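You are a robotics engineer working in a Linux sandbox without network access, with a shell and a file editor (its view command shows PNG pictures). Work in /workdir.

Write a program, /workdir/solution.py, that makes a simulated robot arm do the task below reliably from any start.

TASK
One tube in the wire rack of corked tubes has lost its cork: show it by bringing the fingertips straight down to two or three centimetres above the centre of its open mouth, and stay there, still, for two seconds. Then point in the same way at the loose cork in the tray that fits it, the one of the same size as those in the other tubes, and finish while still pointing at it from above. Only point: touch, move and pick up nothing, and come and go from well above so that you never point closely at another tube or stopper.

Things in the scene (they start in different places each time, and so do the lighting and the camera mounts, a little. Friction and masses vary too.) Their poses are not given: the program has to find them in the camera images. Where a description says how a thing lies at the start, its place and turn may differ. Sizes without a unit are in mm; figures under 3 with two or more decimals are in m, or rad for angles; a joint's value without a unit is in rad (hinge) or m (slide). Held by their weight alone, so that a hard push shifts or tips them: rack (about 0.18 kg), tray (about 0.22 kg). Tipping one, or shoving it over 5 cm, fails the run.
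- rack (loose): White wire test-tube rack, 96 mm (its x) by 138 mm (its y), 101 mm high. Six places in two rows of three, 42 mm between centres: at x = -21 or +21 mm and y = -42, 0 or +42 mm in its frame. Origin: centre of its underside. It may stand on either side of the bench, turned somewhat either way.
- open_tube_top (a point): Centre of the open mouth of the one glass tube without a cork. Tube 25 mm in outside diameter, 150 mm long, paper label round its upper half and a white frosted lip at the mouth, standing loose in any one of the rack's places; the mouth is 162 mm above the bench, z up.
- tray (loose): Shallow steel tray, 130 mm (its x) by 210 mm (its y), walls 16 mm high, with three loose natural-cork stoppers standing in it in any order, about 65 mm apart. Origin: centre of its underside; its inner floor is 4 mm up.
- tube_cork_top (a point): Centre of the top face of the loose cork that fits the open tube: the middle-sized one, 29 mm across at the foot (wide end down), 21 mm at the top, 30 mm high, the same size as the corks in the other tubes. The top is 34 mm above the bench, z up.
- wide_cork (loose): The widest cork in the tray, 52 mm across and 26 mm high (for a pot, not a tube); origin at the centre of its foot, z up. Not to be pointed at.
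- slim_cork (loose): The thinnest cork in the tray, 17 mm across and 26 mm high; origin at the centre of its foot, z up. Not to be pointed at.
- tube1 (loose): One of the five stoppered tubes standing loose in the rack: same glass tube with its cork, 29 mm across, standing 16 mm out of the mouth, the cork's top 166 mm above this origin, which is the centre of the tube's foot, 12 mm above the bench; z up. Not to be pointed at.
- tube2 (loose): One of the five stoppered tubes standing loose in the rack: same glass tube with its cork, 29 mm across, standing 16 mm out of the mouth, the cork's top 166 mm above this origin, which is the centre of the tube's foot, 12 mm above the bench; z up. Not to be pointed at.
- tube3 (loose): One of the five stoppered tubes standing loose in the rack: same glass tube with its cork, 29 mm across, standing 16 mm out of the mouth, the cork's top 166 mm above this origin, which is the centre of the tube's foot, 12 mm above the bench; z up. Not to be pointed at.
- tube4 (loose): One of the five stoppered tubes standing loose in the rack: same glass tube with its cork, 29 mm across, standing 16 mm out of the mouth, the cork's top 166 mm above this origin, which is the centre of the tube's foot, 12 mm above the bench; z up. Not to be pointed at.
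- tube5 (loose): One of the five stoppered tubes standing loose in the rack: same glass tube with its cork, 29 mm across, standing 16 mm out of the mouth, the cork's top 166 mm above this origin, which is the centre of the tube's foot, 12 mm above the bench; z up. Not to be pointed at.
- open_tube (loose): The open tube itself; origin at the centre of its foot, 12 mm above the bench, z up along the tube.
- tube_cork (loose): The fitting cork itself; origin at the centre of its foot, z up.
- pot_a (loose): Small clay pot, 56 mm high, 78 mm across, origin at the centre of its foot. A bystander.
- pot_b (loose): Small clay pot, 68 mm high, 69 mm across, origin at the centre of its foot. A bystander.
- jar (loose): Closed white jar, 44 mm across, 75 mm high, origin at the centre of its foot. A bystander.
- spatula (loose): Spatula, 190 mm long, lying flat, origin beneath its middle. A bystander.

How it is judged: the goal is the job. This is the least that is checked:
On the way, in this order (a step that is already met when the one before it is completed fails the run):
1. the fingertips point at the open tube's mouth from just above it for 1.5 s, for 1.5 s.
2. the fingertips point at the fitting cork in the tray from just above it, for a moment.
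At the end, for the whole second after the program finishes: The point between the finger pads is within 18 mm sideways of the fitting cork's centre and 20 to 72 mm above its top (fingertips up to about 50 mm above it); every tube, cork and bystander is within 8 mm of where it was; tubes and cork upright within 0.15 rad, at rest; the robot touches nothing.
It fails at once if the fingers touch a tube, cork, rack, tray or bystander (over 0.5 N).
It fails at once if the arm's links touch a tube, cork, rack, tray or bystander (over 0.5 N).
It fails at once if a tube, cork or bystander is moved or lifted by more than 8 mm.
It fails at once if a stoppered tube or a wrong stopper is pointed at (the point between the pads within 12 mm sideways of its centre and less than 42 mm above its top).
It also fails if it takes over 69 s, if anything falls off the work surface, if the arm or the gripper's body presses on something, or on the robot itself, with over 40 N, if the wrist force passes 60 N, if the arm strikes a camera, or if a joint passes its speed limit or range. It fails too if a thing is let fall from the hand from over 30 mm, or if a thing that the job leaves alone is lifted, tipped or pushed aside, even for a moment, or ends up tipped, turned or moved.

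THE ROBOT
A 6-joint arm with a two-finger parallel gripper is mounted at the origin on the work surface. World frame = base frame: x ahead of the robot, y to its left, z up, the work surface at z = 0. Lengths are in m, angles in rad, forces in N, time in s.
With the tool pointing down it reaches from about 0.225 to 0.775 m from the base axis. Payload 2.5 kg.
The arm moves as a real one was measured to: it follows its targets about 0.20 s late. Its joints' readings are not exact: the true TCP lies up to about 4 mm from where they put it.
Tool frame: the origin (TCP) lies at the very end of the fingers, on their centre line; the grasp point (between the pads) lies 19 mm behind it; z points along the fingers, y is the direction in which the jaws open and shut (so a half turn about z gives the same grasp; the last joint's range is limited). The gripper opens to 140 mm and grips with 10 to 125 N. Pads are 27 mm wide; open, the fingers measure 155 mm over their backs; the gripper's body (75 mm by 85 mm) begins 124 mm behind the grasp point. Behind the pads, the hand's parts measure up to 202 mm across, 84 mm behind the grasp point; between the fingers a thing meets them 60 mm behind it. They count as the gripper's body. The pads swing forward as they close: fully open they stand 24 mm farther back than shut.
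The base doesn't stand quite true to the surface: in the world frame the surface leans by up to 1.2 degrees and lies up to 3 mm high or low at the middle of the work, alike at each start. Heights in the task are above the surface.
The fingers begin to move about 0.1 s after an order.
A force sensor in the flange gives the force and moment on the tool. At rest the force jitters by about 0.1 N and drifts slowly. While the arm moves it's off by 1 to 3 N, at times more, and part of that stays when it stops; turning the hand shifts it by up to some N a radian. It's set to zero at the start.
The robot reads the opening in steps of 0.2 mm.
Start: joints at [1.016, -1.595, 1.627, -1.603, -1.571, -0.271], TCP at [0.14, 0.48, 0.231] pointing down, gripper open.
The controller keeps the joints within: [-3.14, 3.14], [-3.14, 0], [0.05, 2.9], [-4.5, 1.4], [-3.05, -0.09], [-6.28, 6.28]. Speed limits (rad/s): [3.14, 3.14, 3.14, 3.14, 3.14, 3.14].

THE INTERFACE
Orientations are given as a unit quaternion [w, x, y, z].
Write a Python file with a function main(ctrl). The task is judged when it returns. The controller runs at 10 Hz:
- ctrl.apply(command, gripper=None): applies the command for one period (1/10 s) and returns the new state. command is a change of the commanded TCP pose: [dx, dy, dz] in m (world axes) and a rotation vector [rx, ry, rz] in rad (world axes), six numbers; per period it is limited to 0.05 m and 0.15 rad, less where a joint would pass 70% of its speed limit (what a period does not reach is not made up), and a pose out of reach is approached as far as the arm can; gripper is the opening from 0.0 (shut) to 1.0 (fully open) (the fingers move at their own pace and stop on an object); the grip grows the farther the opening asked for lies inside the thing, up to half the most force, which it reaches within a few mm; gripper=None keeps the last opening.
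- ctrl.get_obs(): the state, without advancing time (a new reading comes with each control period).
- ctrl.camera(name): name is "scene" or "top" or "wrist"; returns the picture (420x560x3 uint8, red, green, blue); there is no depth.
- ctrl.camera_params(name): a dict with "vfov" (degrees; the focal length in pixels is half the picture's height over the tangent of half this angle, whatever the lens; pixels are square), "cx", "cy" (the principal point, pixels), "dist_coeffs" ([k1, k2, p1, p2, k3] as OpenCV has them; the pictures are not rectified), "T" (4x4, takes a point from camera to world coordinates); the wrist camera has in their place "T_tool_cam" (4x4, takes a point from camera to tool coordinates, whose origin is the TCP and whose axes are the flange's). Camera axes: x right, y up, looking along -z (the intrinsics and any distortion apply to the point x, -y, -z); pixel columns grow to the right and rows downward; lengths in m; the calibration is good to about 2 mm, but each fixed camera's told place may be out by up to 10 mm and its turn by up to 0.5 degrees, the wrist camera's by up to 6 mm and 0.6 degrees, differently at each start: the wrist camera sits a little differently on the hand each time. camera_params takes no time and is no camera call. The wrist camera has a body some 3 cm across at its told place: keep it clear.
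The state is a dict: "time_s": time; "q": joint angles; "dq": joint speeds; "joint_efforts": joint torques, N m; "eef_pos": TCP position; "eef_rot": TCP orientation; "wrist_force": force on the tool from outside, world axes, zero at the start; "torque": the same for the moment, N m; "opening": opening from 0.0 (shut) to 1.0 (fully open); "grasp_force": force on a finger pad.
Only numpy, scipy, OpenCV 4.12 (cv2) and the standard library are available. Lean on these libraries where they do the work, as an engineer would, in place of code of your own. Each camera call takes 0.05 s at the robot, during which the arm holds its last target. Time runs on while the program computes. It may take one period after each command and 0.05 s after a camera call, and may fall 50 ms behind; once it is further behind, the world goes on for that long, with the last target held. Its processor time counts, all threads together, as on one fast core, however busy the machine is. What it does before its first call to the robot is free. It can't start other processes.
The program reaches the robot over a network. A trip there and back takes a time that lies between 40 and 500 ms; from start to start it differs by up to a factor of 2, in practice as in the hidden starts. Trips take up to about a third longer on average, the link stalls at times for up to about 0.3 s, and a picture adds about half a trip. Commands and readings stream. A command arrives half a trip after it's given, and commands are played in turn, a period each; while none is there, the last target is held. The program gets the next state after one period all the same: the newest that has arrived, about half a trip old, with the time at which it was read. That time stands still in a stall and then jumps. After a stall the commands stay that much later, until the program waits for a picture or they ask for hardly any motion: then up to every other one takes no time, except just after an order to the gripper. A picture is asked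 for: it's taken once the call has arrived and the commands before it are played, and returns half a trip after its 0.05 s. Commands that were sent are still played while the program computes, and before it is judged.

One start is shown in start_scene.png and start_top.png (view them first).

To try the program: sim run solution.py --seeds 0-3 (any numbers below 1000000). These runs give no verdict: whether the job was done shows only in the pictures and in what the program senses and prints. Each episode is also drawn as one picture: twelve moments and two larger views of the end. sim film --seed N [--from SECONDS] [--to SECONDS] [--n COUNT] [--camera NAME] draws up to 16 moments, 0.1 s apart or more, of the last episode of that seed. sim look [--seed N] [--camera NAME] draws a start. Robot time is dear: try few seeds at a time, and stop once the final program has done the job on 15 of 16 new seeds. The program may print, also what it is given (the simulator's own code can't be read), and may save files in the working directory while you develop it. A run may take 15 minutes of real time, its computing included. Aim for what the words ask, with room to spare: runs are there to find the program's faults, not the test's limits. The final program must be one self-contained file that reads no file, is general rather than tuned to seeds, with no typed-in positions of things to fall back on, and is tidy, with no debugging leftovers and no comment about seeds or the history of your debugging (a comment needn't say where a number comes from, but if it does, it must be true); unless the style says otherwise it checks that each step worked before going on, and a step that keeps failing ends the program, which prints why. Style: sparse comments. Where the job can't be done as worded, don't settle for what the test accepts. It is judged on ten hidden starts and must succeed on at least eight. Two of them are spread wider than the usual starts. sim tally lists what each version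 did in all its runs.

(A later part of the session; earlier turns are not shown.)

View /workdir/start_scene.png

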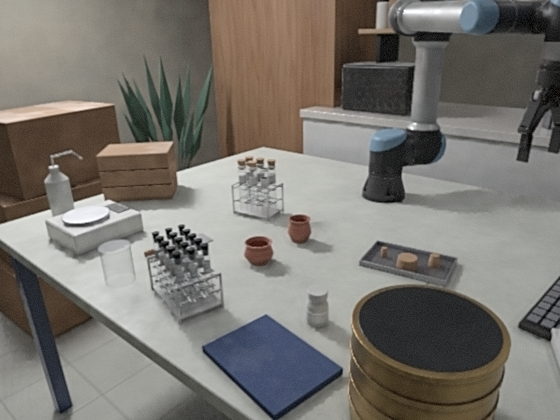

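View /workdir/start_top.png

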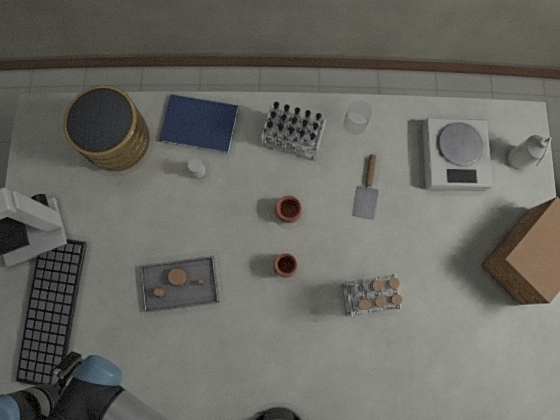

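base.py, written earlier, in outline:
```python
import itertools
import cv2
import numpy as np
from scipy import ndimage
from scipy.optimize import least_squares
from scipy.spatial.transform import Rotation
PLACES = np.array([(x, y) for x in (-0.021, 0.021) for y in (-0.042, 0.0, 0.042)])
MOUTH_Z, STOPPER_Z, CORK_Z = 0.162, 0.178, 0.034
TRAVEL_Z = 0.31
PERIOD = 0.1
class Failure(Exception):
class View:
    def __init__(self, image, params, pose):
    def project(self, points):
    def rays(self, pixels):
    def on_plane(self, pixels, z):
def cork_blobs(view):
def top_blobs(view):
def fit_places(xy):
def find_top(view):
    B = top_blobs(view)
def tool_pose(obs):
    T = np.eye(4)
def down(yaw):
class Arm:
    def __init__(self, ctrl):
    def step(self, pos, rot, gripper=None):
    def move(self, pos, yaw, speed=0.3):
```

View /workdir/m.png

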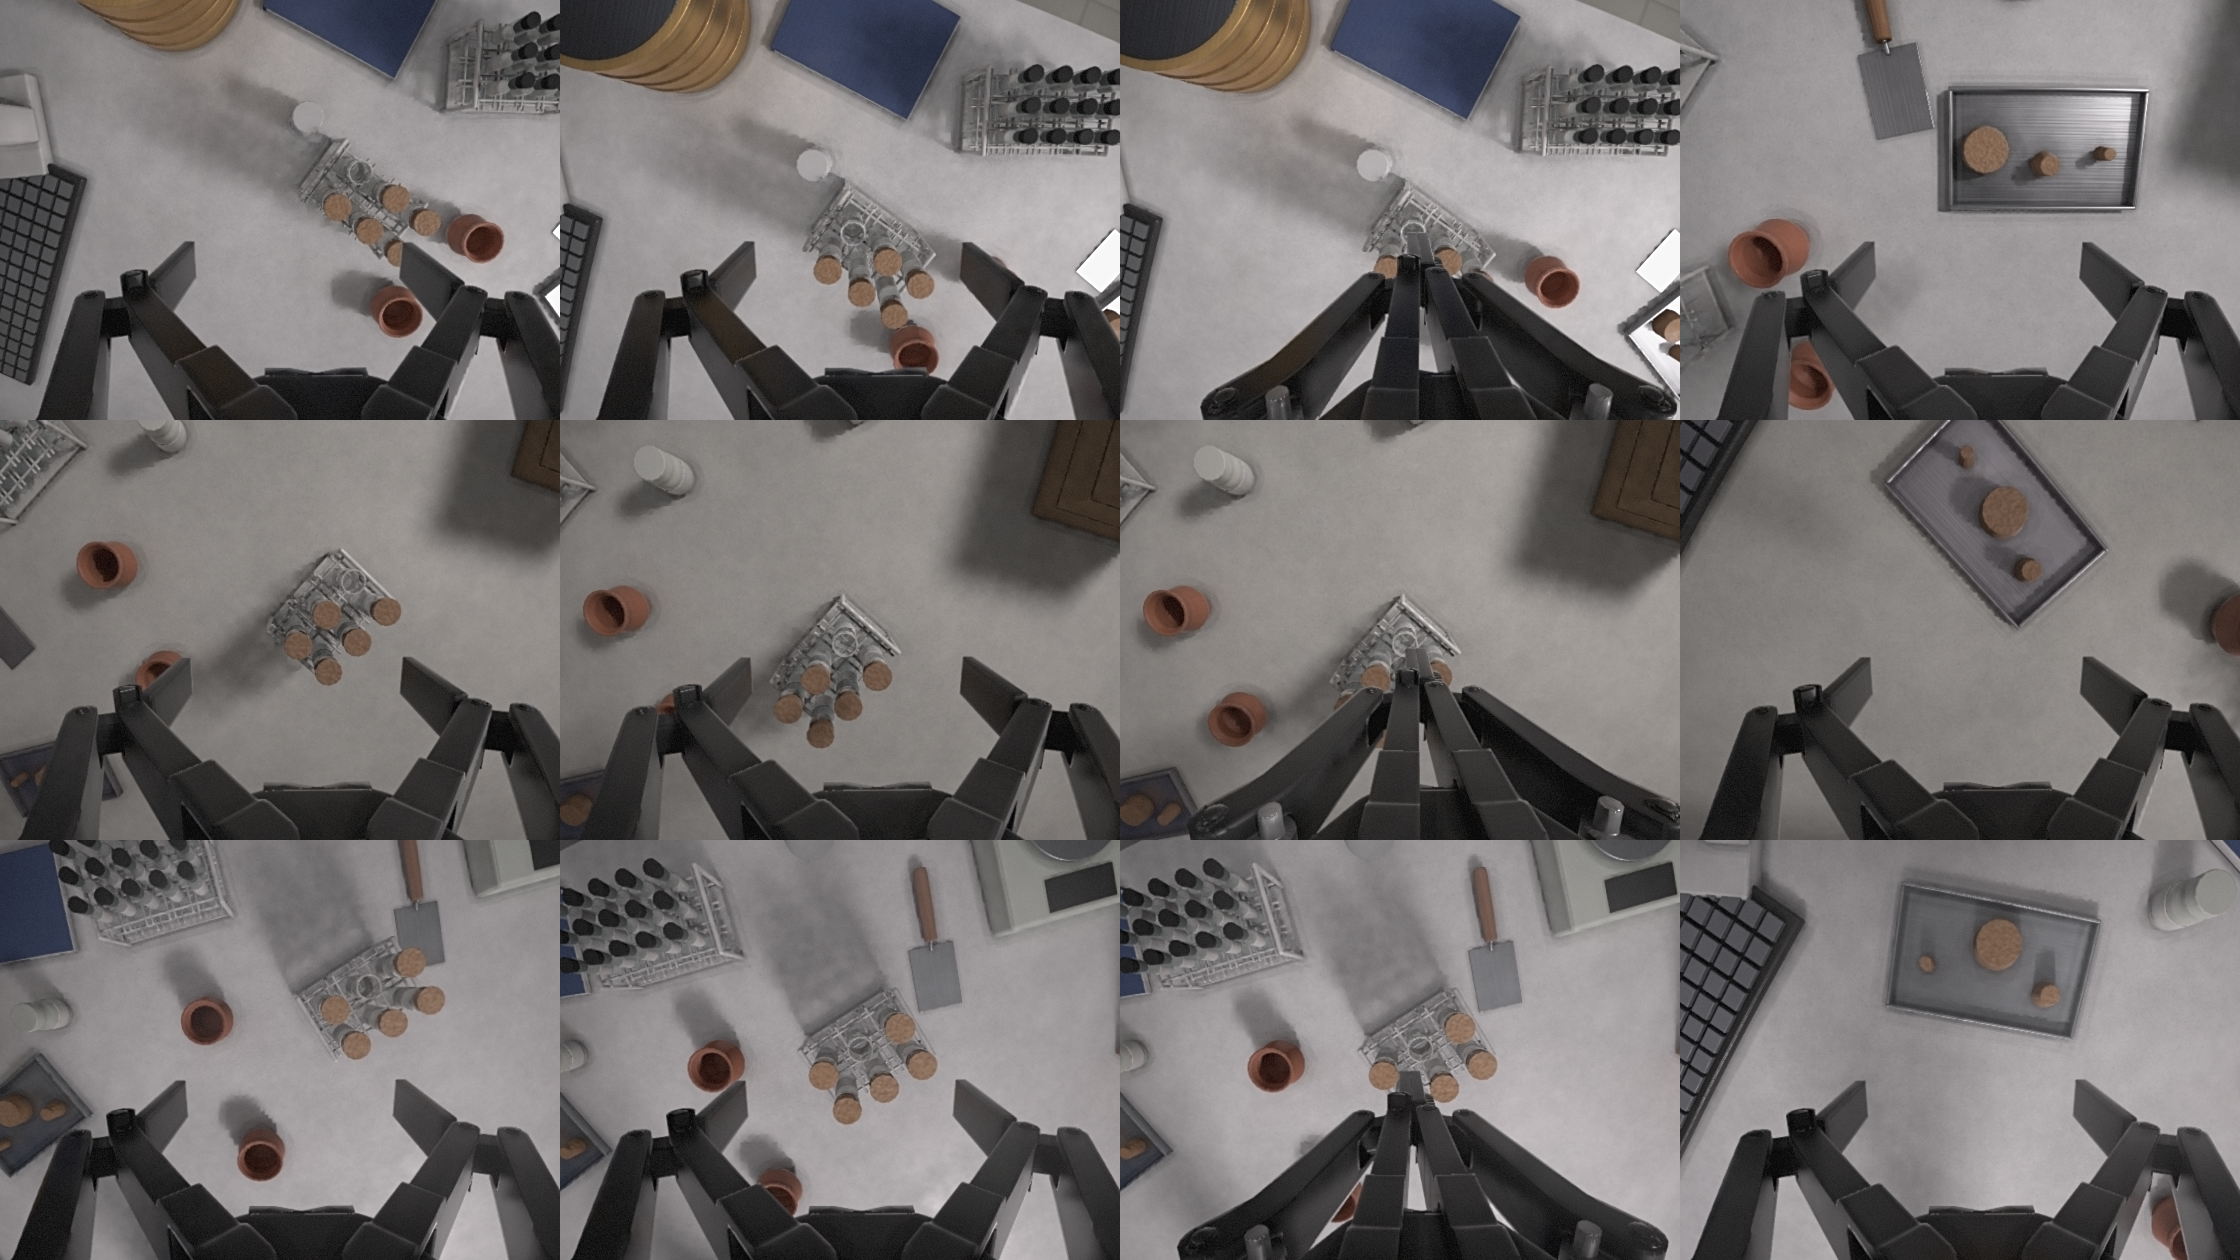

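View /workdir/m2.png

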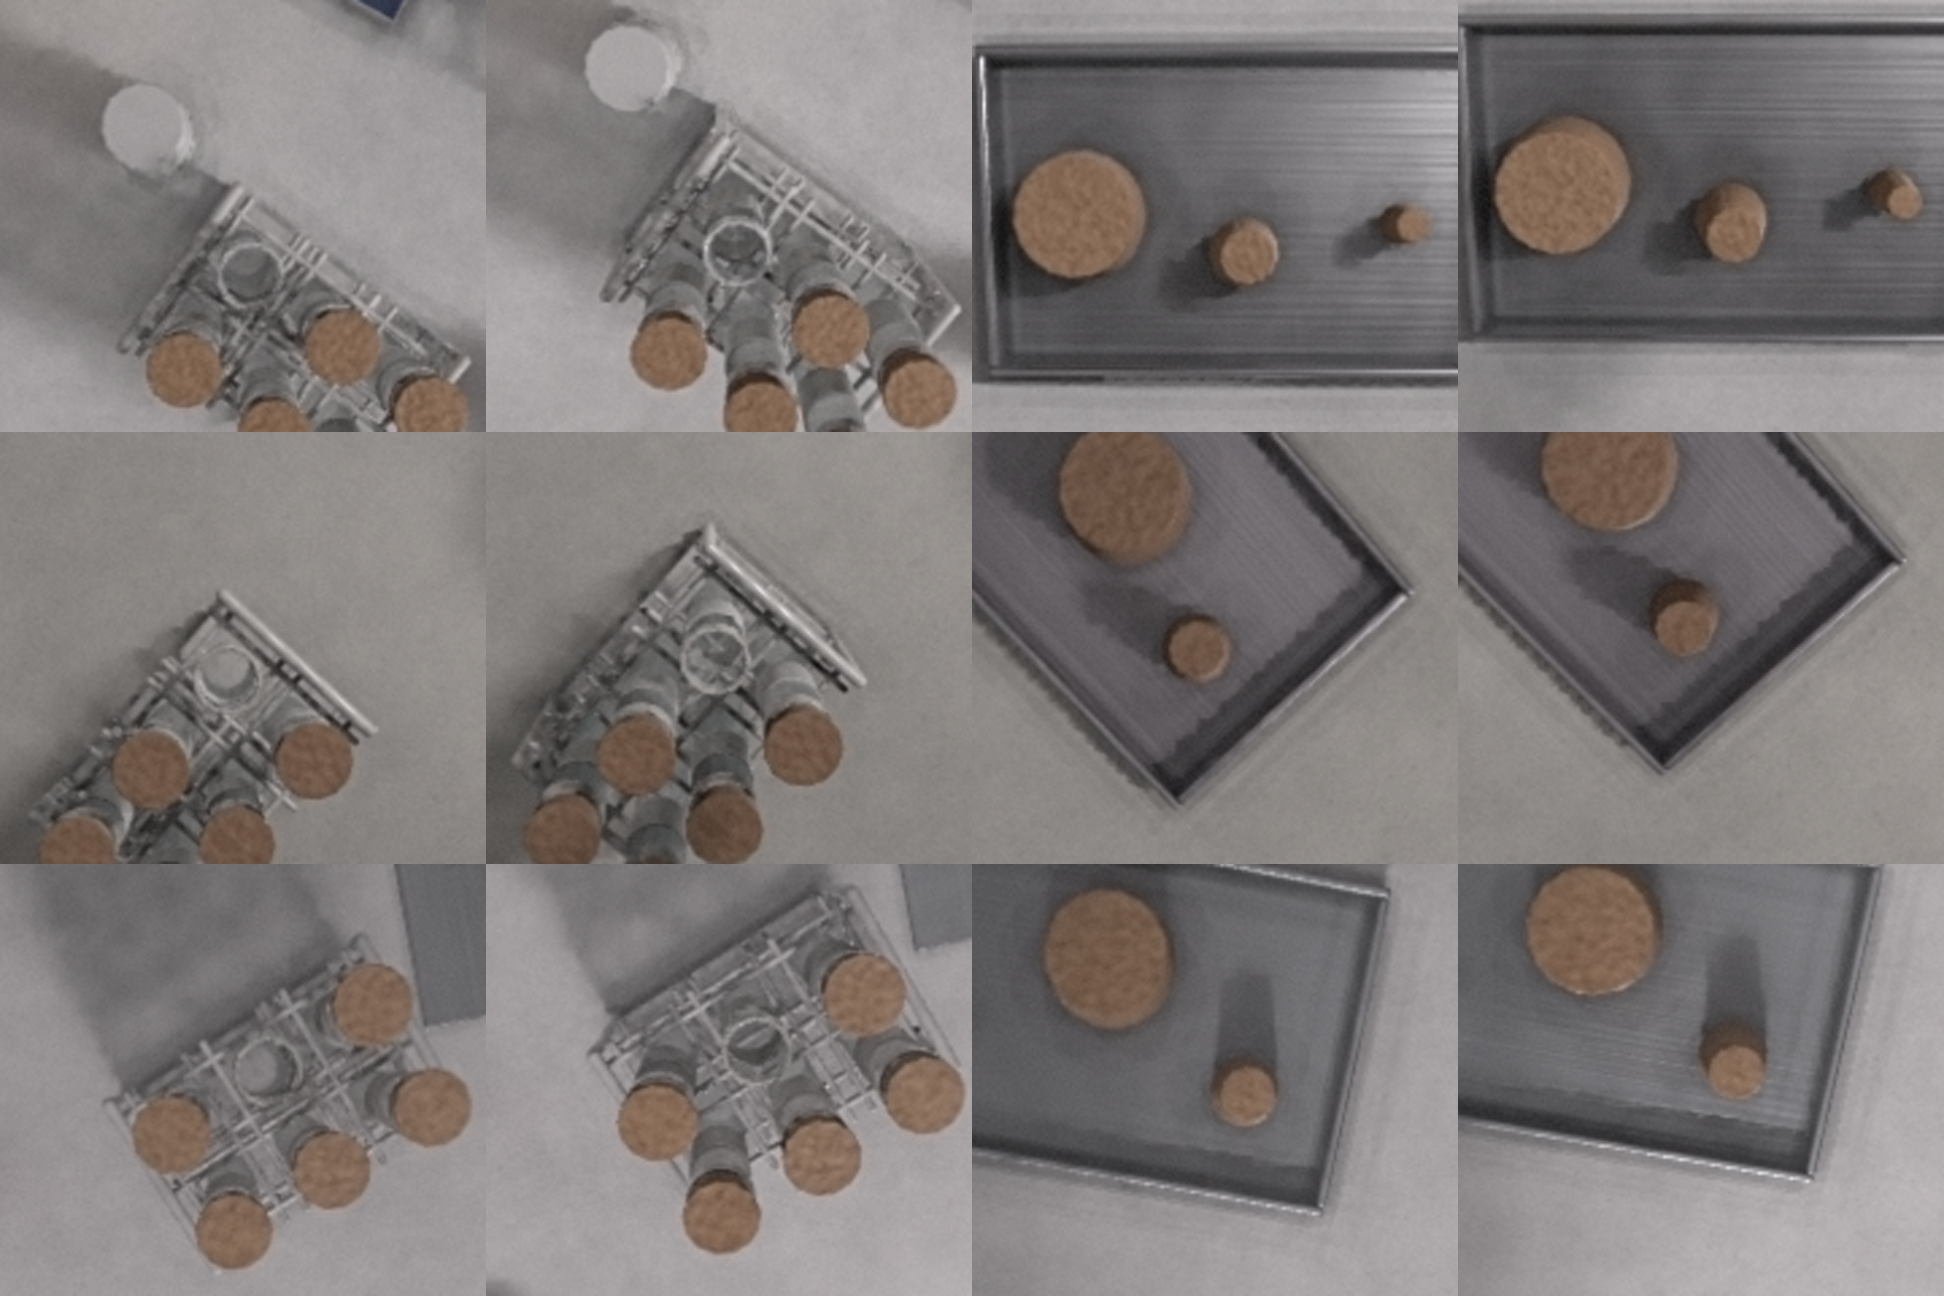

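```bash
cd /workdir; cat > cal.py <<'E'
from base import *
import pickle,glob
np.set_printoptions(precision=2,suppress=True,linewidth=200)
def outline(xw=0.0135,yi=0.07,th=0.0075,z=-0.024):
    segs=[]
    for s in (1,-1):
        P=np.array([(-xw,s*yi,z-0.03),(-xw,s*yi,z),(xw,s*yi,z),(xw,s*(yi+th),z),(xw,s*(yi+th),z-0.03)])
        segs+=[(P[i],P[i+1]) if s>0 else (P[i+1],P[i]) for i in range(4)]
    return segs
rows=[]
for f in sorted(glob.glob('d/c_*')):
    D=pickle.load(open(f,'rb')); T=D['wp']['T_tool_cam']; print(T[:3,3]*1000,Rotation.from_matrix(T[:3,:3]).as_euler('xyz',degrees=True),D['wp']['vfov'],D['wp']['cx'],D['wp']['cy'])
    ims=np.array([cv2.cvtColor(v[1],cv2.COLOR_RGB2GRAY) for v in D['views'] if 'shut' not in v[0]])
    g=np.median(ims[:5],0).astype(np.float32)
    v=View(g,D['wp'],T)
    S=5
    big=cv2.cvtColor(cv2.resize(g,None,fx=S,fy=S,interpolation=cv2.INTER_CUBIC).clip(0,255).astype(np.uint8),cv2.COLOR_GRAY2BGR)
    for a,b in outline():
        p=((v.project([a,b])+.5)*S).astype(int); cv2.line(big,tuple(p[0]),tuple(p[1]),(0,0,255),1)
    sh=[x[1] for x in D['views'] if 'shut' in x[0]][1]
    b2=cv2.resize(sh[:,:,::-1],None,fx=S,fy=S,interpolation=cv2.INTER_CUBIC)
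    p=((v.project([(.0135,-.0075,-.02),(.0135,-.0075,0),(.0135,.0075,0),(.0135,.0075,-.02)])+.5)*S).astype(np.int32); cv2.polylines(b2,[p],False,(0,0,255))
    rows.append(np.hstack([big[210*S:310*S,120*S:220*S],b2[210*S:310*S,250*S:340*S],big[210*S:310*S,370*S:470*S]]))
cv2.imwrite('m.png',np.vstack(rows))
E
python3 cal.py
```

View /workdir/m.png

```text
[  69.94   -7.81 -223.89] [167.68  -0.07  90.01] 67.895013931416 282.67804436598897 214.54628784115351
[  69.93   -7.82 -223.89] [167.68  -0.07  90.01] 67.895013931416 282.67804436598897 214.54628784115351
[  69.93   -7.82 -223.89] [167.68  -0.07  90.01] 67.895013931416 282.67804436598897 214.54628784115351
```

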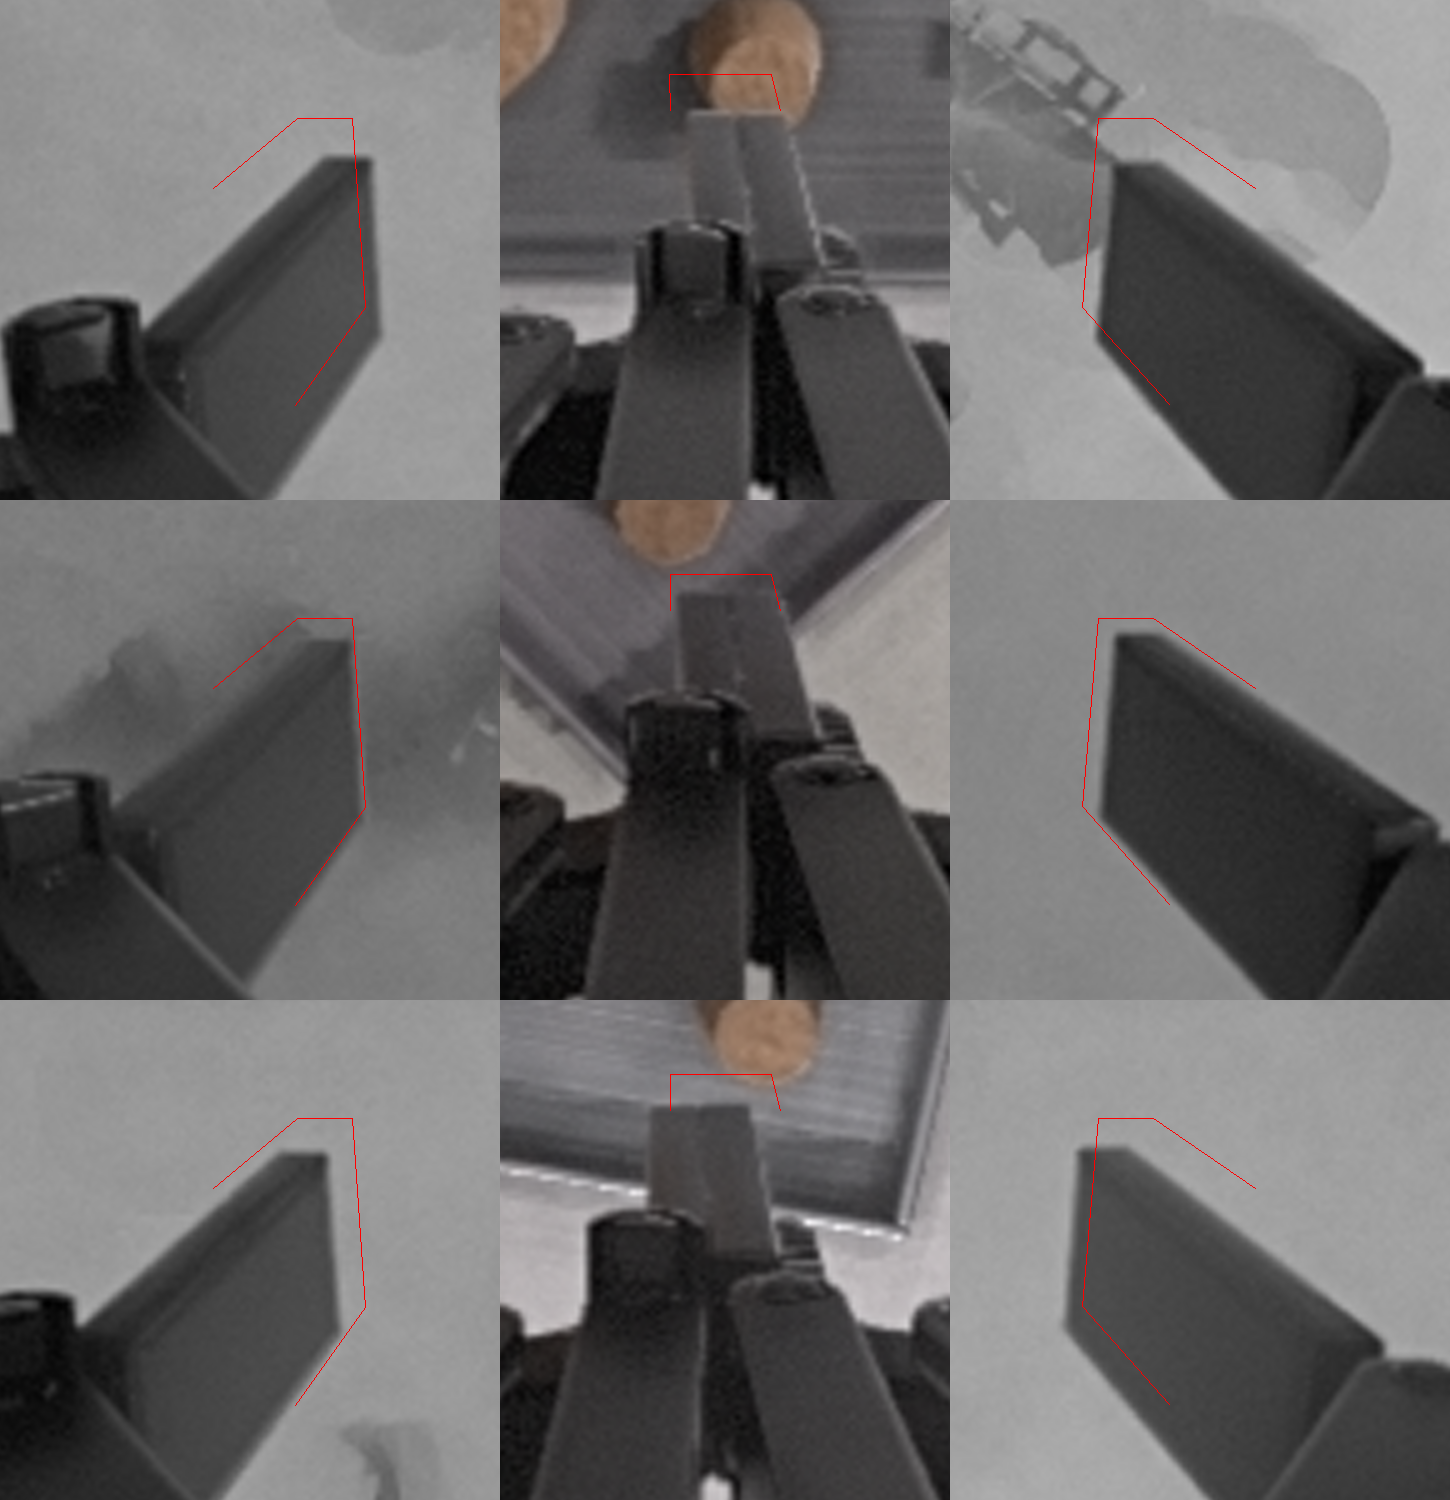

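```bash
cd /workdir; cat > solution.py <<'E'
"""Point at the mouth of the uncorked tube, then at the loose cork that fits it.

The top camera gives rough places. The wrist camera, its mounting corrected against the
finger pads that it sees, then triangulates each target from several views.
"""
import itertools
from collections import namedtuple

import cv2
import numpy as np
from scipy import ndimage
from scipy.optimize import least_squares, minimize
from scipy.spatial.transform import Rotation

PITCH = 0.042
PLACES = PITCH * np.array([(x, y) for x in (-0.5, 0.5) for y in (-1, 0, 1)])
MOUTH_Z, STOPPER_Z, CORK_Z = 0.162, 0.178, 0.034
LIP_RADIUS = 0.012
CORK_WIDE, CORK_NARROW, CORK_HEIGHT = 0.029, 0.021, 0.030
CORK_SPACING = 0.065
PAD_HALF_WIDTH, PAD_THICKNESS, PAD_OPEN_Y, PAD_OPEN_Z = 0.0135, 0.0075, 0.070, -0.024

PERIOD = 0.1
TRAVEL_Z = 0.28
RACK_VIEW_Z, TRAY_VIEW_Z = 0.265, 0.16
HOVER_GAP, POINT_GAP = 0.085, 0.025
POINT_TIME = 2.3
ATTEMPTS = 3

Blob = namedtuple("Blob", "pixel position size redness")


class Failure(Exception):
    pass


def retry(step, *args):
    for _ in range(ATTEMPTS):
        try:
            return step(*args)
        except Failure as error:
            print(f"{step.__name__}: {error}")
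    raise Failure(f"{step.__name__} failed {ATTEMPTS} times")


class View:
    """A picture and the pose of the camera that took it."""

    def __init__(self, image, params, pose):
        self.image = image
        f = image.shape[0] / 2 / np.tan(np.radians(params["vfov"]) / 2)
        self.K = np.array([[f, 0, params["cx"]], [0, f, params["cy"]], [0, 0, 1]])
        self.dist = np.asarray(params["dist_coeffs"], float)
        self.R = np.asarray(pose)[:3, :3] @ np.diag([1.0, -1.0, -1.0])
        self.origin = np.asarray(pose)[:3, 3]

    def project(self, points):
        local = (np.reshape(points, (-1, 3)) - self.origin) @ self.R
        pixels = cv2.projectPoints(local, np.zeros(3), np.zeros(3), self.K, self.dist)[0]
        return pixels.reshape(*np.shape(points)[:-1], 2)

    def on_plane(self, pixel, z):
        xy = cv2.undistortPoints(np.reshape(pixel, (1, 1, 2)).astype(float), self.K, self.dist)
        ray = self.R @ np.append(xy, 1.0)
        return self.origin + ray * (z - self.origin[2]) / ray[2]

    def pixel_size(self, point):
        return (point - self.origin) @ self.R[:, 2] / self.K[0, 0]


def sample(image, pixels):
    return ndimage.map_coordinates(image, [pixels[..., 1], pixels[..., 0]], order=1, mode="nearest")


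def grey(image):
    return cv2.cvtColor(image, cv2.COLOR_RGB2GRAY).astype(np.float32)


def circle(radius, z=0.0, count=36):
    angles = np.linspace(0, 2 * np.pi, count, endpoint=False)
    return np.c_[radius * np.cos(angles), radius * np.sin(angles), np.full(count, z)]


def cork_blobs(view, z, near, within):
    """Round, warm-coloured patches, placed and sized as if they lay at height z."""
    log = np.log(cv2.GaussianBlur(view.image.astype(np.float32), (0, 0), 0.8) + 4)
    log -= np.median(log[::4, ::4].reshape(-1, 3), axis=0)
    warm, red = log[..., 0] - log[..., 2], log[..., 0] - log[..., 1]
    scale = view.pixel_size(np.append(near, z))
    smooth = cv2.GaussianBlur(warm, (0, 0), 0.005 / scale)
    peaks = (smooth == ndimage.maximum_filter(smooth, int(0.028 / scale))) & (smooth > 0.15)
    reach = int(0.06 / scale)
    blobs = []
    for v, u in np.argwhere(peaks):
        if np.linalg.norm(view.on_plane((u, v), z)[:2] - near) > within:
            continue
        u0, v0 = max(u - reach, 0), max(v - reach, 0)
        window = np.s_[v0:v + reach + 1, u0:u + reach + 1]
        labels, _ = ndimage.label(warm[window] > 0.55 * smooth[v, u])
        mask = labels == labels[v - v0, u - u0]
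        if mask.sum() < 6 or mask[[0, -1]].any() or mask[:, [0, -1]].any():
            continue
        points = np.argwhere(mask)[:, ::-1]
        minor, major = np.linalg.eigvalsh(np.cov(points.T))
        pixel = points.mean(axis=0) + (u0, v0)
        if major > 3 * minor or any(np.linalg.norm(pixel - b.pixel) < 4 for b in blobs):
            continue
        position = view.on_plane(pixel, z)
        size = 2 * np.sqrt(mask.sum() / np.pi) * view.pixel_size(position)
        redness = red[window][mask].mean() / warm[window][mask].mean()
        blobs.append(Blob(pixel, position[:2], size, redness))
    return blobs


def match_rack(blobs):
    """The five stoppers that fill the rack's grid, its centre and the place left over."""
    blobs = [b for b in blobs if 0.018 < b.size < 0.038]
    xy = np.array([b.position for b in blobs])
    fits = []
    for a, b in itertools.permutations(xy, 2):
        length = np.linalg.norm(b - a)
        if abs(length - 2 * PITCH) > 0.015:
            continue
        along = (b - a) / length
        grid = (a + b) / 2 + (PLACES - PLACES[1]) @ np.array([(along[1], -along[0]), along])
        gaps = np.linalg.norm(grid[:, None] - xy, axis=2)
        filled = gaps.min(axis=1) < 0.013
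        if filled.sum() == 5:
            used = gaps.argmin(axis=1)[filled]
            grid += (xy[used] - grid[filled]).mean(axis=0)
            fits.append((np.linalg.norm(xy[used] - grid[filled]), used, grid, filled))
    if not fits:
        raise Failure("no rack with five stoppers in sight")
    _, used, grid, filled = min(fits, key=lambda fit: fit[0])
    return [blobs[i] for i in used], grid.mean(axis=0), grid[~filled][0]


def find_roughly(ctrl):
    """Where the rack and the loose corks stand, from the top camera."""
    params = ctrl.camera_params("top")
    view = View(ctrl.camera("top"), params, params["T"])
    workspace = np.zeros(2), 0.85
    stoppers, rack, _ = match_rack(cork_blobs(view, STOPPER_Z, *workspace))
    redness = np.mean([b.redness for b in stoppers])
    loose = [b for b in cork_blobs(view, CORK_Z, *workspace)
             if all(np.linalg.norm(b.pixel - s.pixel) > 4 for s in stoppers)]

    # The slim cork is too small to count on from here; the other two mark the tray.
    def misfit(pair):
        wide, middle = pair
        gap = np.linalg.norm(wide.position - middle.position)
        return np.linalg.norm([min(abs(gap - CORK_SPACING), abs(gap - 2 * CORK_SPACING)) / 0.012,
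                               (wide.size - 0.048) / 0.005, (middle.size - 0.026) / 0.004,
                               (wide.redness - redness) / 0.08, (middle.redness - redness) / 0.08])

    pair = min(itertools.permutations(loose, 2), key=misfit, default=None)
    if pair is None or misfit(pair) > 5:
        raise Failure("no tray of corks in sight")
    return rack, np.mean([b.position for b in pair], axis=0)


def pad_edges():
    """Points on the outline of the open pads, and points just outside it (tool frame)."""
    w, y, z, back = PAD_HALF_WIDTH, PAD_OPEN_Y, PAD_OPEN_Z, PAD_OPEN_Z - 0.03
    outer = y + PAD_THICKNESS
    edges = [((-w, y, back), (-w, y, z), (-1, 0, 0), 12), ((-w, y, z), (w, y, z), (0, -1, 0), 18),
             ((w, y, z), (w, outer, z), (1, 0, 0), 6), ((w, outer, z), (w, outer, back), (1, 0, 0), 12)]
    points = np.vstack([np.linspace(a, b, n + 4)[2:-2] for a, b, _, n in edges])
    along = np.vstack([np.tile(np.subtract(b, a), (n, 1)) for a, b, _, n in edges])
    outward = np.vstack([np.tile(out, (n, 1)) for _, _, out, n in edges])
    return [np.vstack([part, part * (1, -1, 1)]) for part in (points, along, outward)]


def calibrate_mount(images, params):
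    """The wrist camera's pose on the hand, fitted so that the pads appear where they are."""
    # The pads are dark and stay put while the background changes.
    image = np.log(cv2.GaussianBlur(np.mean([grey(i) for i in images], axis=0), (0, 0), 0.6) + 40)
    told = np.asarray(params["T_tool_cam"], float)
    points, along, outward = pad_edges()

    def mount(change):
        pose = told.copy()
        pose[:3, 3] += change[:3]
        pose[:3, :3] = Rotation.from_rotvec(change[3:]).as_matrix() @ told[:3, :3]
        return pose

    view = View(image, params, told)
    pixels = view.project(points)
    normals = (view.project(points + 0.01 * along) - pixels)[:, ::-1] * (1, -1)
    normals /= np.linalg.norm(normals, axis=1, keepdims=True)
    normals *= np.sign(np.sum(normals * (view.project(points + 0.001 * outward) - pixels), axis=1))[:, None]

    def contrast(at, reach):
        return sample(image, at + reach * normals) - sample(image, at - reach * normals)

    shifts = np.array(list(itertools.product(range(-20, 21), repeat=2)))
    pixels = pixels + shifts[contrast(pixels + shifts[:, None], 2.5).mean(axis=1).argmax()]
    offsets = np.arange(-5, 5.01, 0.1)
    profile = contrast(pixels + offsets[:, None, None] * normals, 1.0)
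    found = pixels + offsets[profile.argmax(axis=0), None] * normals

    def misses(change):
        return np.sum((View(image, params, mount(change)).project(points) - found) * normals, axis=1)

    prior = np.repeat([0.004, 0.005], 3)
    fit = least_squares(lambda x: np.append(misses(x * prior), x), np.zeros(6), loss="soft_l1")
    change = fit.x * prior
    if np.median(np.abs(misses(change))) > 0.7 or np.linalg.norm(change[:3]) > 0.015:
        raise Failure("the finger pads are not clearly seen")
    return mount(change)


def triangulate_cork(views, blobs, top_width, foot_width, height, guess):
    """Centre of the top of an upright cork, from the centroids of its silhouettes."""
    shape = np.vstack([circle(top_width / 2), circle(foot_width / 2, -height)])

    def misses(top):
        moments = [cv2.moments(cv2.convexHull(v.project(top + shape).astype(np.float32))) for v in views]
        centroids = [(m["m10"] / m["m00"], m["m01"] / m["m00"]) for m in moments]
        return np.ravel(np.subtract(centroids, [b.pixel for b in blobs]))

    fit = least_squares(lambda x: misses(guess + 0.001 * (x - 100)), np.full(3, 100.0), diff_step=1e-3)
    top = guess + 0.001 * (fit.x - 100)
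    if np.abs(fit.fun).max() > 3 or abs(top[2] - guess[2]) > 0.02:
        raise Failure("the views disagree about a cork")
    return top


def find_lip(views, guess, side, height):
    """Centre of the thin bright ring that all the views show near the guess."""
    images = [np.log(cv2.GaussianBlur(grey(v.image), (0, 0), 0.6) + 10) for v in views]
    rings = np.array([circle(LIP_RADIUS + d) for d in (-0.002, 0, 0.002)])

    def brightness(centres):
        total = 0
        for view, image in zip(views, images):
            pixels = view.project(centres)[..., None, None, :] + view.project(guess + rings) - view.project(guess)
            inner, lip, outer = np.moveaxis(sample(image, pixels), -2, 0)
            total += np.clip(lip - (inner + outer) / 2, -0.15, 0.15).mean(axis=-1)
        return total / len(views)

    across, up = np.arange(-side, side + 1e-6, 0.001), np.arange(-height, height + 1e-6, 0.002)
    centres = guess + np.array(list(itertools.product(across, across, up)))
    best = centres[brightness(centres).argmax()]
    free = np.eye(3)[:3 if height else 2] * 0.001
    simplex = np.vstack([np.zeros(len(free)), np.eye(len(free))])
    fit = minimize(lambda x: -brightness(best + x @ free), simplex[0], method="Nelder-Mead",
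                   options={"initial_simplex": simplex, "xatol": 0.05})
    if -fit.fun < 0.04:
        raise Failure("no lip of an open tube at the rack's uncorked place")
    return best + fit.x @ free


def locate_mouth(views, rack):
    seen = [cork_blobs(view, STOPPER_Z, rack, 0.11) for view in views]
    stoppers, _, vacant = match_rack(seen[0])
    heights = []
    for stopper in stoppers:
        pairs = [(view, b) for view, blobs in zip(views, seen) for b in blobs
                 if np.linalg.norm(b.position - stopper.position) < 0.01]
        if len(pairs) == len(views):
            shown = STOPPER_Z - MOUTH_Z
            neck = CORK_WIDE - (CORK_WIDE - CORK_NARROW) * shown / CORK_HEIGHT
            guess = np.append(stopper.position, STOPPER_Z)
            heights.append(triangulate_cork(*zip(*pairs), CORK_WIDE, neck, shown, guess)[2])
    if len(heights) < 2:
        raise Failure("too few stoppers seen in every view")
    guess = np.append(vacant, np.median(heights) - STOPPER_Z + MOUTH_Z)
    mouth = find_lip(views, guess, 0.009, 0.004)
    return np.append(mouth[:2], (mouth[2] + guess[2]) / 2)


def fitting_cork(view, near, within):
    blobs = [b for b in cork_blobs(view, CORK_Z - CORK_HEIGHT / 2, near, within) if 0.024 < b.size < 0.038]
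    if len(blobs) != 1:
        raise Failure(f"{len(blobs)} corks of the fitting size in sight")
    return blobs[0]


def locate_cork(views, tray):
    blobs = [fitting_cork(view, tray, 0.13) for view in views]
    guess = np.append(blobs[0].position, CORK_Z)
    return triangulate_cork(views, blobs, CORK_NARROW, CORK_WIDE, CORK_HEIGHT, guess)


def confirm_mouth(view, mouth):
    if np.linalg.norm(find_lip([view], mouth, 0.005, 0) - mouth) > 0.005:
        raise Failure("the mouth is not under the fingers")


def confirm_cork(view, top):
    fitting_cork(view, top[:2], 0.012)


def bearing(point):
    return np.arctan2(point[1], point[0])


class Robot:
    def __init__(self, ctrl):
        self.ctrl = ctrl
        self.params = ctrl.camera_params("wrist")
        self.mount = None
        self.position, self.rotation = self.reading()

    def reading(self):
        obs = self.ctrl.get_obs()
        return np.array(obs["eef_pos"]), Rotation.from_quat(np.roll(obs["eef_rot"], -1))

    def wait(self, seconds, done=lambda obs: False, gripper=None):
        """Hold still for that long, or until done; tells whether done came true."""
        obs = self.ctrl.apply(np.zeros(6), gripper)
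        end = obs["time_s"] + seconds
        while obs["time_s"] < end and not done(obs):
            obs = self.ctrl.apply(np.zeros(6))
        return done(obs)

    def set_fingers(self, opening):
        if not self.wait(3.0, lambda obs: abs(obs["opening"] - opening) < 0.01, opening):
            raise Failure("the fingers did not reach their opening")

    def glide(self, goal, yaw, speed):
        """Move smoothly round the base, hand pointing down."""
        start, end = (np.array([np.hypot(*p[:2]), bearing(p), p[2]]) for p in (self.position, goal))
        first = self.rotation
        turn = (Rotation.from_euler("xz", [np.pi, yaw]) * first.inv()).as_rotvec()
        duration = max(np.linalg.norm(goal - self.position) / speed,
                       np.linalg.norm(turn) / 0.7, abs(end[1] - start[1]) / 0.7)
        count = int(duration / PERIOD) + 4
        for t in np.arange(1, count + 1) / count:
            share = t * t * (3 - 2 * t)
            radius, angle, z = start + share * (end - start)
            position = np.array([radius * np.cos(angle), radius * np.sin(angle), z])
            rotation = Rotation.from_rotvec(share * turn) * first
            self.ctrl.apply(np.append(position - self.position, (rotation * self.rotation.inv()).as_rotvec()))
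            self.position, self.rotation = position, rotation

    def move(self, xy, z, yaw, speed=0.28, tolerance=0.0005):
        goal = np.append(xy, z)
        for _ in range(ATTEMPTS):
            self.glide(goal, yaw, speed)
            if self.wait(2.5, lambda obs: np.linalg.norm(obs["eef_pos"] - goal) < tolerance):
                return
            self.position, self.rotation = self.reading()
        raise Failure(f"cannot reach {goal.round(3)}")

    def rise(self):
        xy = self.position[:2]
        self.move(xy, TRAVEL_Z, bearing(xy), speed=0.2, tolerance=0.02)

    def snap(self):
        image = self.ctrl.camera("wrist")
        self.ctrl.apply(np.zeros(6))
        position, rotation = self.reading()
        pose = np.eye(4)
        pose[:3, :3], pose[:3, 3] = rotation.as_matrix(), position
        return image, pose

    def survey(self, centre, z):
        """Three views with the camera over the centre and to either side of it."""
        yaw = bearing(centre)
        out, side = np.array([np.cos(yaw), np.sin(yaw)]), np.array([-np.sin(yaw), np.cos(yaw)])
        spots = [centre - 0.075 * out + offset * side for offset in (0.06, 0.0, -0.06)]
        self.rise()
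        self.move(spots[0], TRAVEL_Z, yaw, tolerance=0.02)
        shots = []
        for spot in spots:
            self.move(spot, z, yaw)
            shots.append(self.snap())
        if self.mount is None:
            self.mount = calibrate_mount([image for image, _ in shots], self.params)
        return [View(shots[i][0], self.params, shots[i][1] @ self.mount) for i in (1, 0, 2)]

    def hover_over(self, locate, confirm, centre, view_z):
        """Find the target and stop well above it, having seen it there."""
        target = locate(self.survey(centre, view_z), centre)
        self.move(target[:2], target[2] + HOVER_GAP, bearing(target))
        image, pose = self.snap()
        confirm(View(image, self.params, pose @ self.mount), target)
        return target

    def point_at(self, target):
        self.set_fingers(0.0)
        self.move(target[:2], target[2] + POINT_GAP, bearing(target), speed=0.06)
        self.wait(POINT_TIME)


def main(ctrl):
    robot = Robot(ctrl)
    try:
        rack, tray = retry(find_roughly, ctrl)
        mouth = retry(robot.hover_over, locate_mouth, confirm_mouth, rack, RACK_VIEW_Z)
        robot.point_at(mouth)
        print("pointed at the open tube's mouth at", mouth.round(4))
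        robot.rise()
        robot.set_fingers(1.0)
        cork = retry(robot.hover_over, locate_cork, confirm_cork, tray, TRAY_VIEW_Z)
        robot.point_at(cork)
        print("pointing at the fitting cork at", cork.round(4))
    except Failure as error:
        print("stopped:", error)
E
cat > off.py <<'E'
import solution as S, numpy as np, pickle, glob, time, cv2
from base import tool_pose
from scipy.spatial.transform import Rotation
np.set_printoptions(precision=1,suppress=True,linewidth=200)
class C:
    def __init__(s,im,p): s.im,s.p=im,p
    def camera(s,n): return s.im
    def camera_params(s,n): return s.p
for f in sorted(glob.glob('d/c_*')):
    D=pickle.load(open(f,'rb')); V=D['views']; p=D['wp']; t=time.process_time()
    rack,tray=S.find_roughly(C(*D['top'])); print('top',rack*1e3,tray*1e3,time.process_time()-t)
    for idx in ((1,2,3),(6,7,8),(0,)):
        t=time.process_time();M=S.calibrate_mount([V[i][1] for i in idx],p); print(' mount',(M-p['T_tool_cam'])[:3,3]*1e3,np.degrees(Rotation.from_matrix(M[:3,:3]@p['T_tool_cam'][:3,:3].T).as_rotvec())*10,time.process_time()-t)
    W=[S.View(v[1],p,tool_pose(v[2])@M) for v in V]
    t=time.process_time();m=S.locate_mouth([W[3],W[1],W[2]],rack); print(' mouth',m*1e3,time.process_time()-t)
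    print('  lip',S.find_lip([W[3],W[1],W[2]],m,.004,.008)*1e3,[S.find_lip([W[i]],m,.005,0)*1e3-m*1e3 for i in (1,2,3,4)])
    print('  sizes',[[round(b.size*1e3,1) for b in S.cork_blobs(W[i],.019,tray,.15)] for i in (6,7,8,9)])
    t=time.process_time();c=S.locate_cork([W[8],W[6],W[7]],tray); print(' cork',c*1e3,time.process_time()-t, (S.fitting_cork(W[9],c[:2],.012).position-c[:2])*1e3)
p=pickle.load(open(glob.glob('d/p_*')[0],'rb'))['top'][0]
for i in list(range(1,7))+list(range(9,19)):
    print(i,np.array(S.find_roughly(C(cv2.imread(f'pics/look_{i}.png')[:,:,::-1].copy(),p))).ravel()*1e3)
E
python3 off.py
```

```text
top [634.8 169.5] [ 575.5 -300.2] 0.03664019399999985
 mount [ 5.8 -2.5  1.1] [ 0.6  0.1 -3.7] 0.03703742700000001
Traceback (most recent call last):
  File "/workdir/off.py", line 13, in <module>
    t=time.process_time();M=S.calibrate_mount([V[i][1] for i in idx],p); print(' mount',(M-p['T_tool_cam'])[:3,3]*1e3,np.degrees(Rotation.from_matrix(M[:3,:3]@p['T_tool_cam'][:3,:3].T).as_rotvec())*10,time.process_time()-t)
                            ~~~~~~~~~~~~~~~~~^^^^^^^^^^^^^^^^^^^^^^^^^^
  File "/workdir/solution.py", line 209, in calibrate_mount
    raise Failure("the finger pads are not clearly seen")
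solution.Failure: the finger pads are not clearly seen
```

```bash
cd /workdir; cat > off2.py <<'E'
import numpy as np, pickle, glob, cv2
from scipy.spatial.transform import Rotation
np.set_printoptions(precision=1,suppress=True,linewidth=200)
src=open('solution.py').read().replace('    if np.median(np.abs(misses(change))) > 0.7','    global DBG; DBG=(np.median(np.abs(misses(change))),(np.abs(misses(change))<0.7).mean(),image,found)\n    if 0 and np.median(np.abs(misses(change))) > 0.7').replace('or np.linalg.norm(change[:3]) > 0.015','')
rows=[]
for mode in ('mean','max'):
  G={}; exec(src.replace('np.mean([grey(i)','np.%s([grey(i)'%mode),G)
  for f in sorted(glob.glob('d/c_*')):
    D=pickle.load(open(f,'rb')); V=D['views']; p=D['wp']; r=[]
    for idx in ((1,2,3),(6,7,8),(0,),(0,1,2,3)):
        M=G['calibrate_mount']([V[i][1] for i in idx],p); print(mode,idx,(M-p['T_tool_cam'])[:3,3]*1e3,np.degrees(Rotation.from_matrix(M[:3,:3]@p['T_tool_cam'][:3,:3].T).as_rotvec())*10,round(G['DBG'][0],2),round(G['DBG'][1],2))
        im=cv2.cvtColor((np.exp(G['DBG'][2])-40).astype(np.uint8),cv2.COLOR_GRAY2BGR)
        for q in G['DBG'][3]: im[int(q[1]+.5),int(q[0]+.5)]=(0,0,255)
        r.append(cv2.resize(im[210:320,140:450],None,fx=1.5,fy=1.5))
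    rows.append(np.hstack(r))
cv2.imwrite('m.png',np.vstack(rows))
E
python3 off2.py
```

View /workdir/m.png

```text
mean (1, 2, 3) [ 5.8 -2.5  1.1] [ 0.6  0.1 -3.7] 0.63 0.51
mean (6, 7, 8) [ 5.7 -2.   1. ] [ 1.  -0.2 -2.2] 0.87 0.5
mean (0,) [ 5.8 -2.   0.9] [ 1.  -0.1 -1.9] 0.8 0.5
mean (0, 1, 2, 3) [ 5.8 -2.3  1.1] [ 0.7 -0.  -3.1] 0.7 0.5
mean (1, 2, 3) [ 1.8 -0.6  4.6] [-0.7 -0.2  3.3] 0.87 0.47
mean (6, 7, 8) [ 1.3 -0.8  4.5] [-0.4 -0.2  1.5] 0.7 0.5
mean (0,) [ 1.3 -0.8  4.5] [-0.3 -0.1  1.5] 0.69 0.5
mean (0, 1, 2, 3) [ 1.7 -0.6  4.7] [-0.8 -0.2  3.2] 0.8 0.47
mean (1, 2, 3) [3.8 3.  2.7] [-1.1 -0.   2. ] 0.74 0.5
mean (6, 7, 8) [3.8 2.9 2.6] [-1.4 -0.1  2.2] 0.71 0.5
mean (0,) [3.8 2.7 3. ] [-1.3 -0.2  2. ] 0.79 0.5
mean (0, 1, 2, 3) [3.8 2.9 2.6] [-1.2  0.   2.1] 0.67 0.5
max (1, 2, 3) [ 5.8 -2.1  0.8] [ 0.8 -0.2 -1.9] 0.68 0.5
max (6, 7, 8) [ 5.7 -2.   1. ] [ 1.  -0.1 -2.2] 0.82 0.5
max (0,) [ 5.8 -2.   0.9] [ 1.  -0.1 -1.9] 0.8 0.5
max (0, 1, 2, 3) [ 5.8 -2.1  0.8] [ 0.8 -0.2 -1.9] 0.68 0.5
max (1, 2, 3) [ 1.9 -0.7  4.7] [-0.7 -0.3  2.9] 0.94 0.48
max (6, 7, 8) [ 1.3 -0.9  4.5] [-0.5 -0.1  1.5] 0.67 0.5
max (0,) [ 1.3 -0.8  4.5] [-0.3 -0.1  1.5] 0.69 0.5
max (0, 1, 2, 3) [ 1.4 -0.8  4.5] [ 0.  -0.   0.6] 0.87 0.48
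max (1, 2, 3) [3.9 2.9 2.6] [-1.3 -0.2  2.1] 0.72 0.5
max (6, 7, 8) [3.9 2.9 2.6] [-1.4 -0.2  2.1] 0.73 0.5
max (0,) [3.8 2.7 3. ] [-1.3 -0.2  2. ] 0.79 0.5
max (0, 1, 2, 3) [3.9 2.9 2.4] [-1.3 -0.   2.2] 0.6 0.5
```

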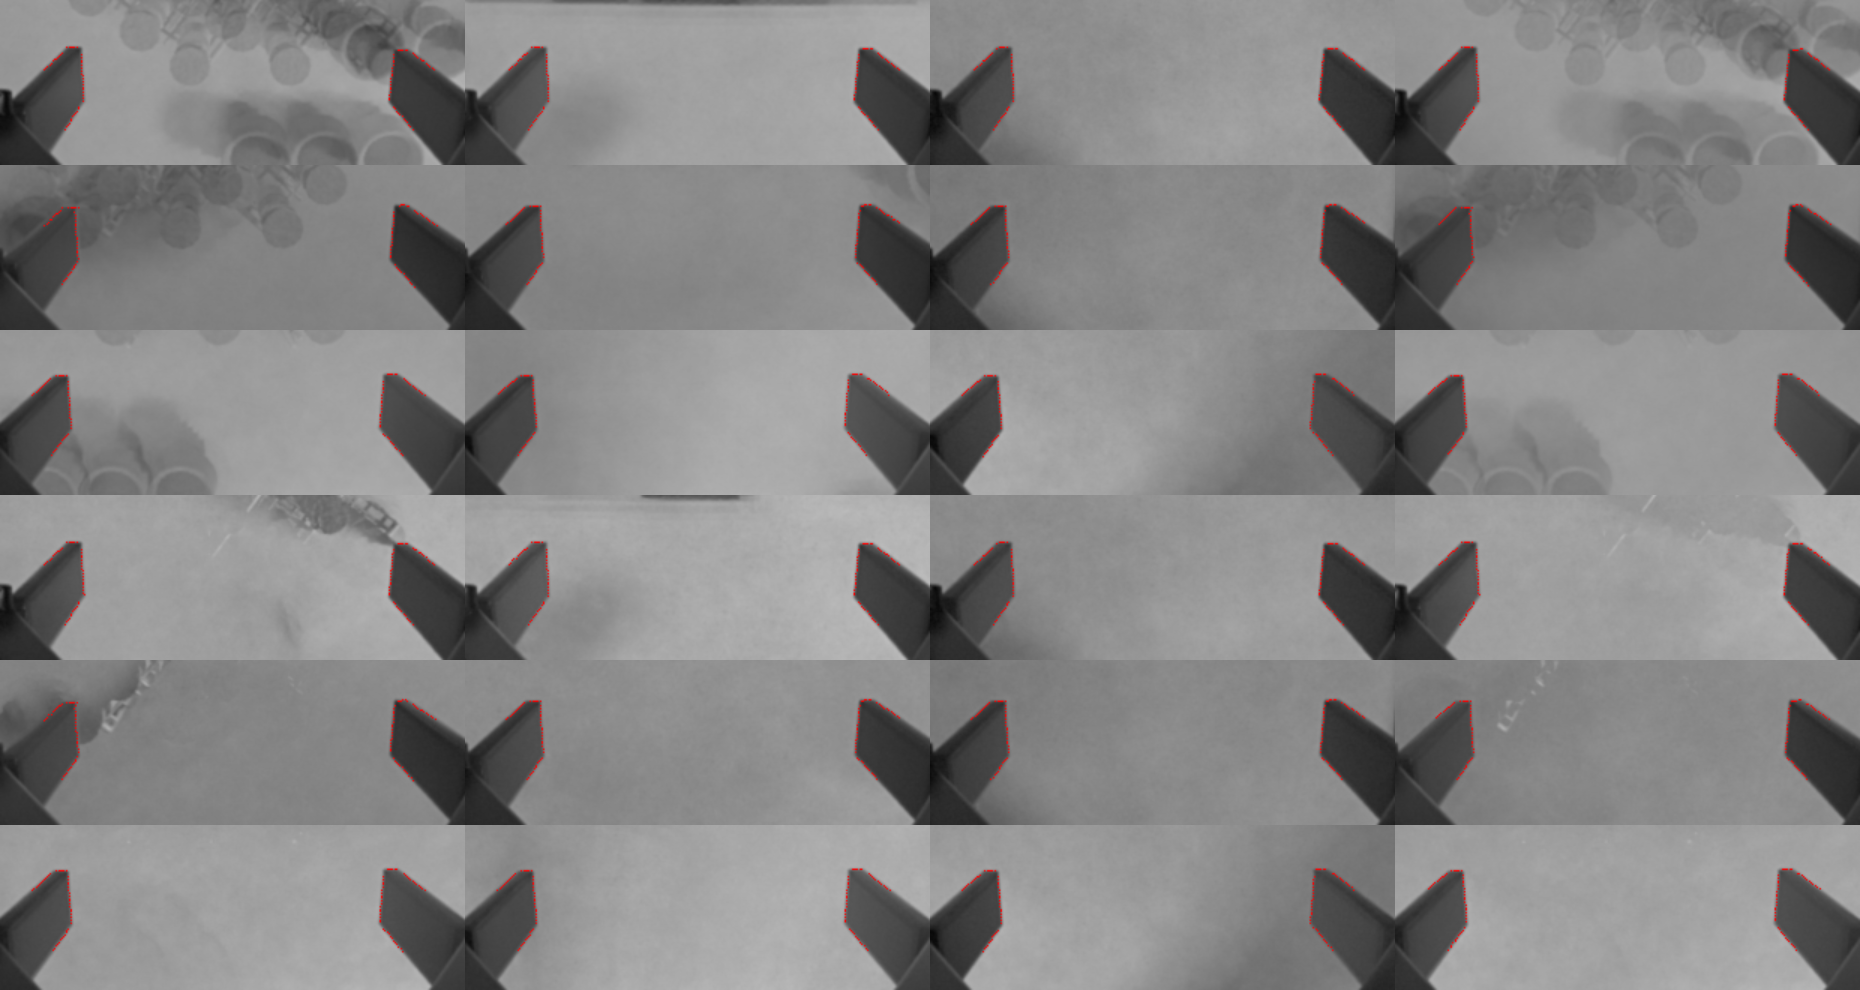

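```bash
cd /workdir; sed -i 's/image = np.log(cv2.GaussianBlur(np.mean(\[grey(i) for i in images\], axis=0), (0, 0), 0.6) + 40)/image = cv2.GaussianBlur(np.max([grey(i) for i in images], axis=0), (0, 0), 0.6)/' solution.py
cat > off2.py <<'E'
import numpy as np, pickle, glob, cv2
from scipy.spatial.transform import Rotation
np.set_printoptions(precision=2,suppress=True,linewidth=200)
src=open('solution.py').read().replace('    if np.median(np.abs(misses(change))) > 0.7','    global DBG; DBG=misses(change)\n    if 0 and np.median(np.abs(misses(change))) > 0.7').replace('or np.linalg.norm(change[:3]) > 0.015','')
G={}; exec(src,G)
for w in (.0135,.013):
  G['PAD_HALF_WIDTH']=w
  for f in sorted(glob.glob('d/c_*')):
    D=pickle.load(open(f,'rb')); V=D['views']; p=D['wp']; r=[]
    for idx in ((1,2,3),(0,)):
        M=G['calibrate_mount']([V[i][1] for i in idx],p); print(idx,(M-p['T_tool_cam'])[:3,3]*1e3,np.degrees(Rotation.from_matrix(M[:3,:3]@p['T_tool_cam'][:3,:3].T).as_rotvec()),np.array([np.median(x) for x in np.split(G['DBG'],np.cumsum([12,18,6,12]*2)[:-1])]))
E
python3 off2.py
```

```text
(1, 2, 3) [ 5.72 -2.04  0.66] [ 0.09 -0.01 -0.17] [ 1.15  0.03 -0.02  0.81  1.35  0.03 -0.33  1.18]
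(0,) [ 5.66 -1.98  0.72] [ 0.1  -0.   -0.18] [ 1.29  0.06 -0.04  0.82  2.01  0.01 -0.29  1.36]
(1, 2, 3) [ 1.85 -0.49  4.42] [-0.06 -0.06  0.39] [ 1.6   0.09 -0.45  1.34  1.88  0.12 -0.09  2.39]
(0,) [ 1.26 -0.66  4.18] [-0.02 -0.    0.21] [ 1.38  0.03 -0.2   0.9   1.61  0.   -0.11  1.19]
(1, 2, 3) [3.8  2.84 2.23] [-0.13  0.02  0.21] [ 1.18  0.04 -0.12  0.75  1.35  0.11 -0.14  1.17]
(0,) [3.79 2.66 2.77] [-0.12 -0.01  0.18] [ 1.48  0.02 -0.26  1.07  1.32  0.14 -0.17  1.12]
(1, 2, 3) [ 5.65 -1.94  0.55] [ 0.11 -0.06 -0.17] [ 0.42  0.06 -0.28  0.53  0.66  0.07 -0.58  0.97]
(0,) [ 5.5  -1.77  0.61] [ 0.16 -0.04 -0.2 ] [ 0.53  0.13 -0.3   0.66  1.11  0.03 -0.41  1.23]
(1, 2, 3) [ 1.64 -0.47  4.45] [-0.05 -0.1   0.37] [ 0.78  0.11 -0.71  0.96  1.08  0.22 -0.28  2.17]
(0,) [ 1.04 -0.59  4.16] [ 0.   -0.04  0.19] [ 0.54  0.1  -0.44  0.64  0.86  0.07 -0.28  0.99]
(1, 2, 3) [3.72 2.95 2.17] [-0.11 -0.04  0.22] [ 0.38  0.11 -0.45  0.43  0.6   0.17 -0.36  0.95]
(0,) [3.67 2.62 2.67] [-0.12 -0.06  0.17] [ 0.69  0.1  -0.51  0.82  0.6   0.2  -0.38  0.88]
```

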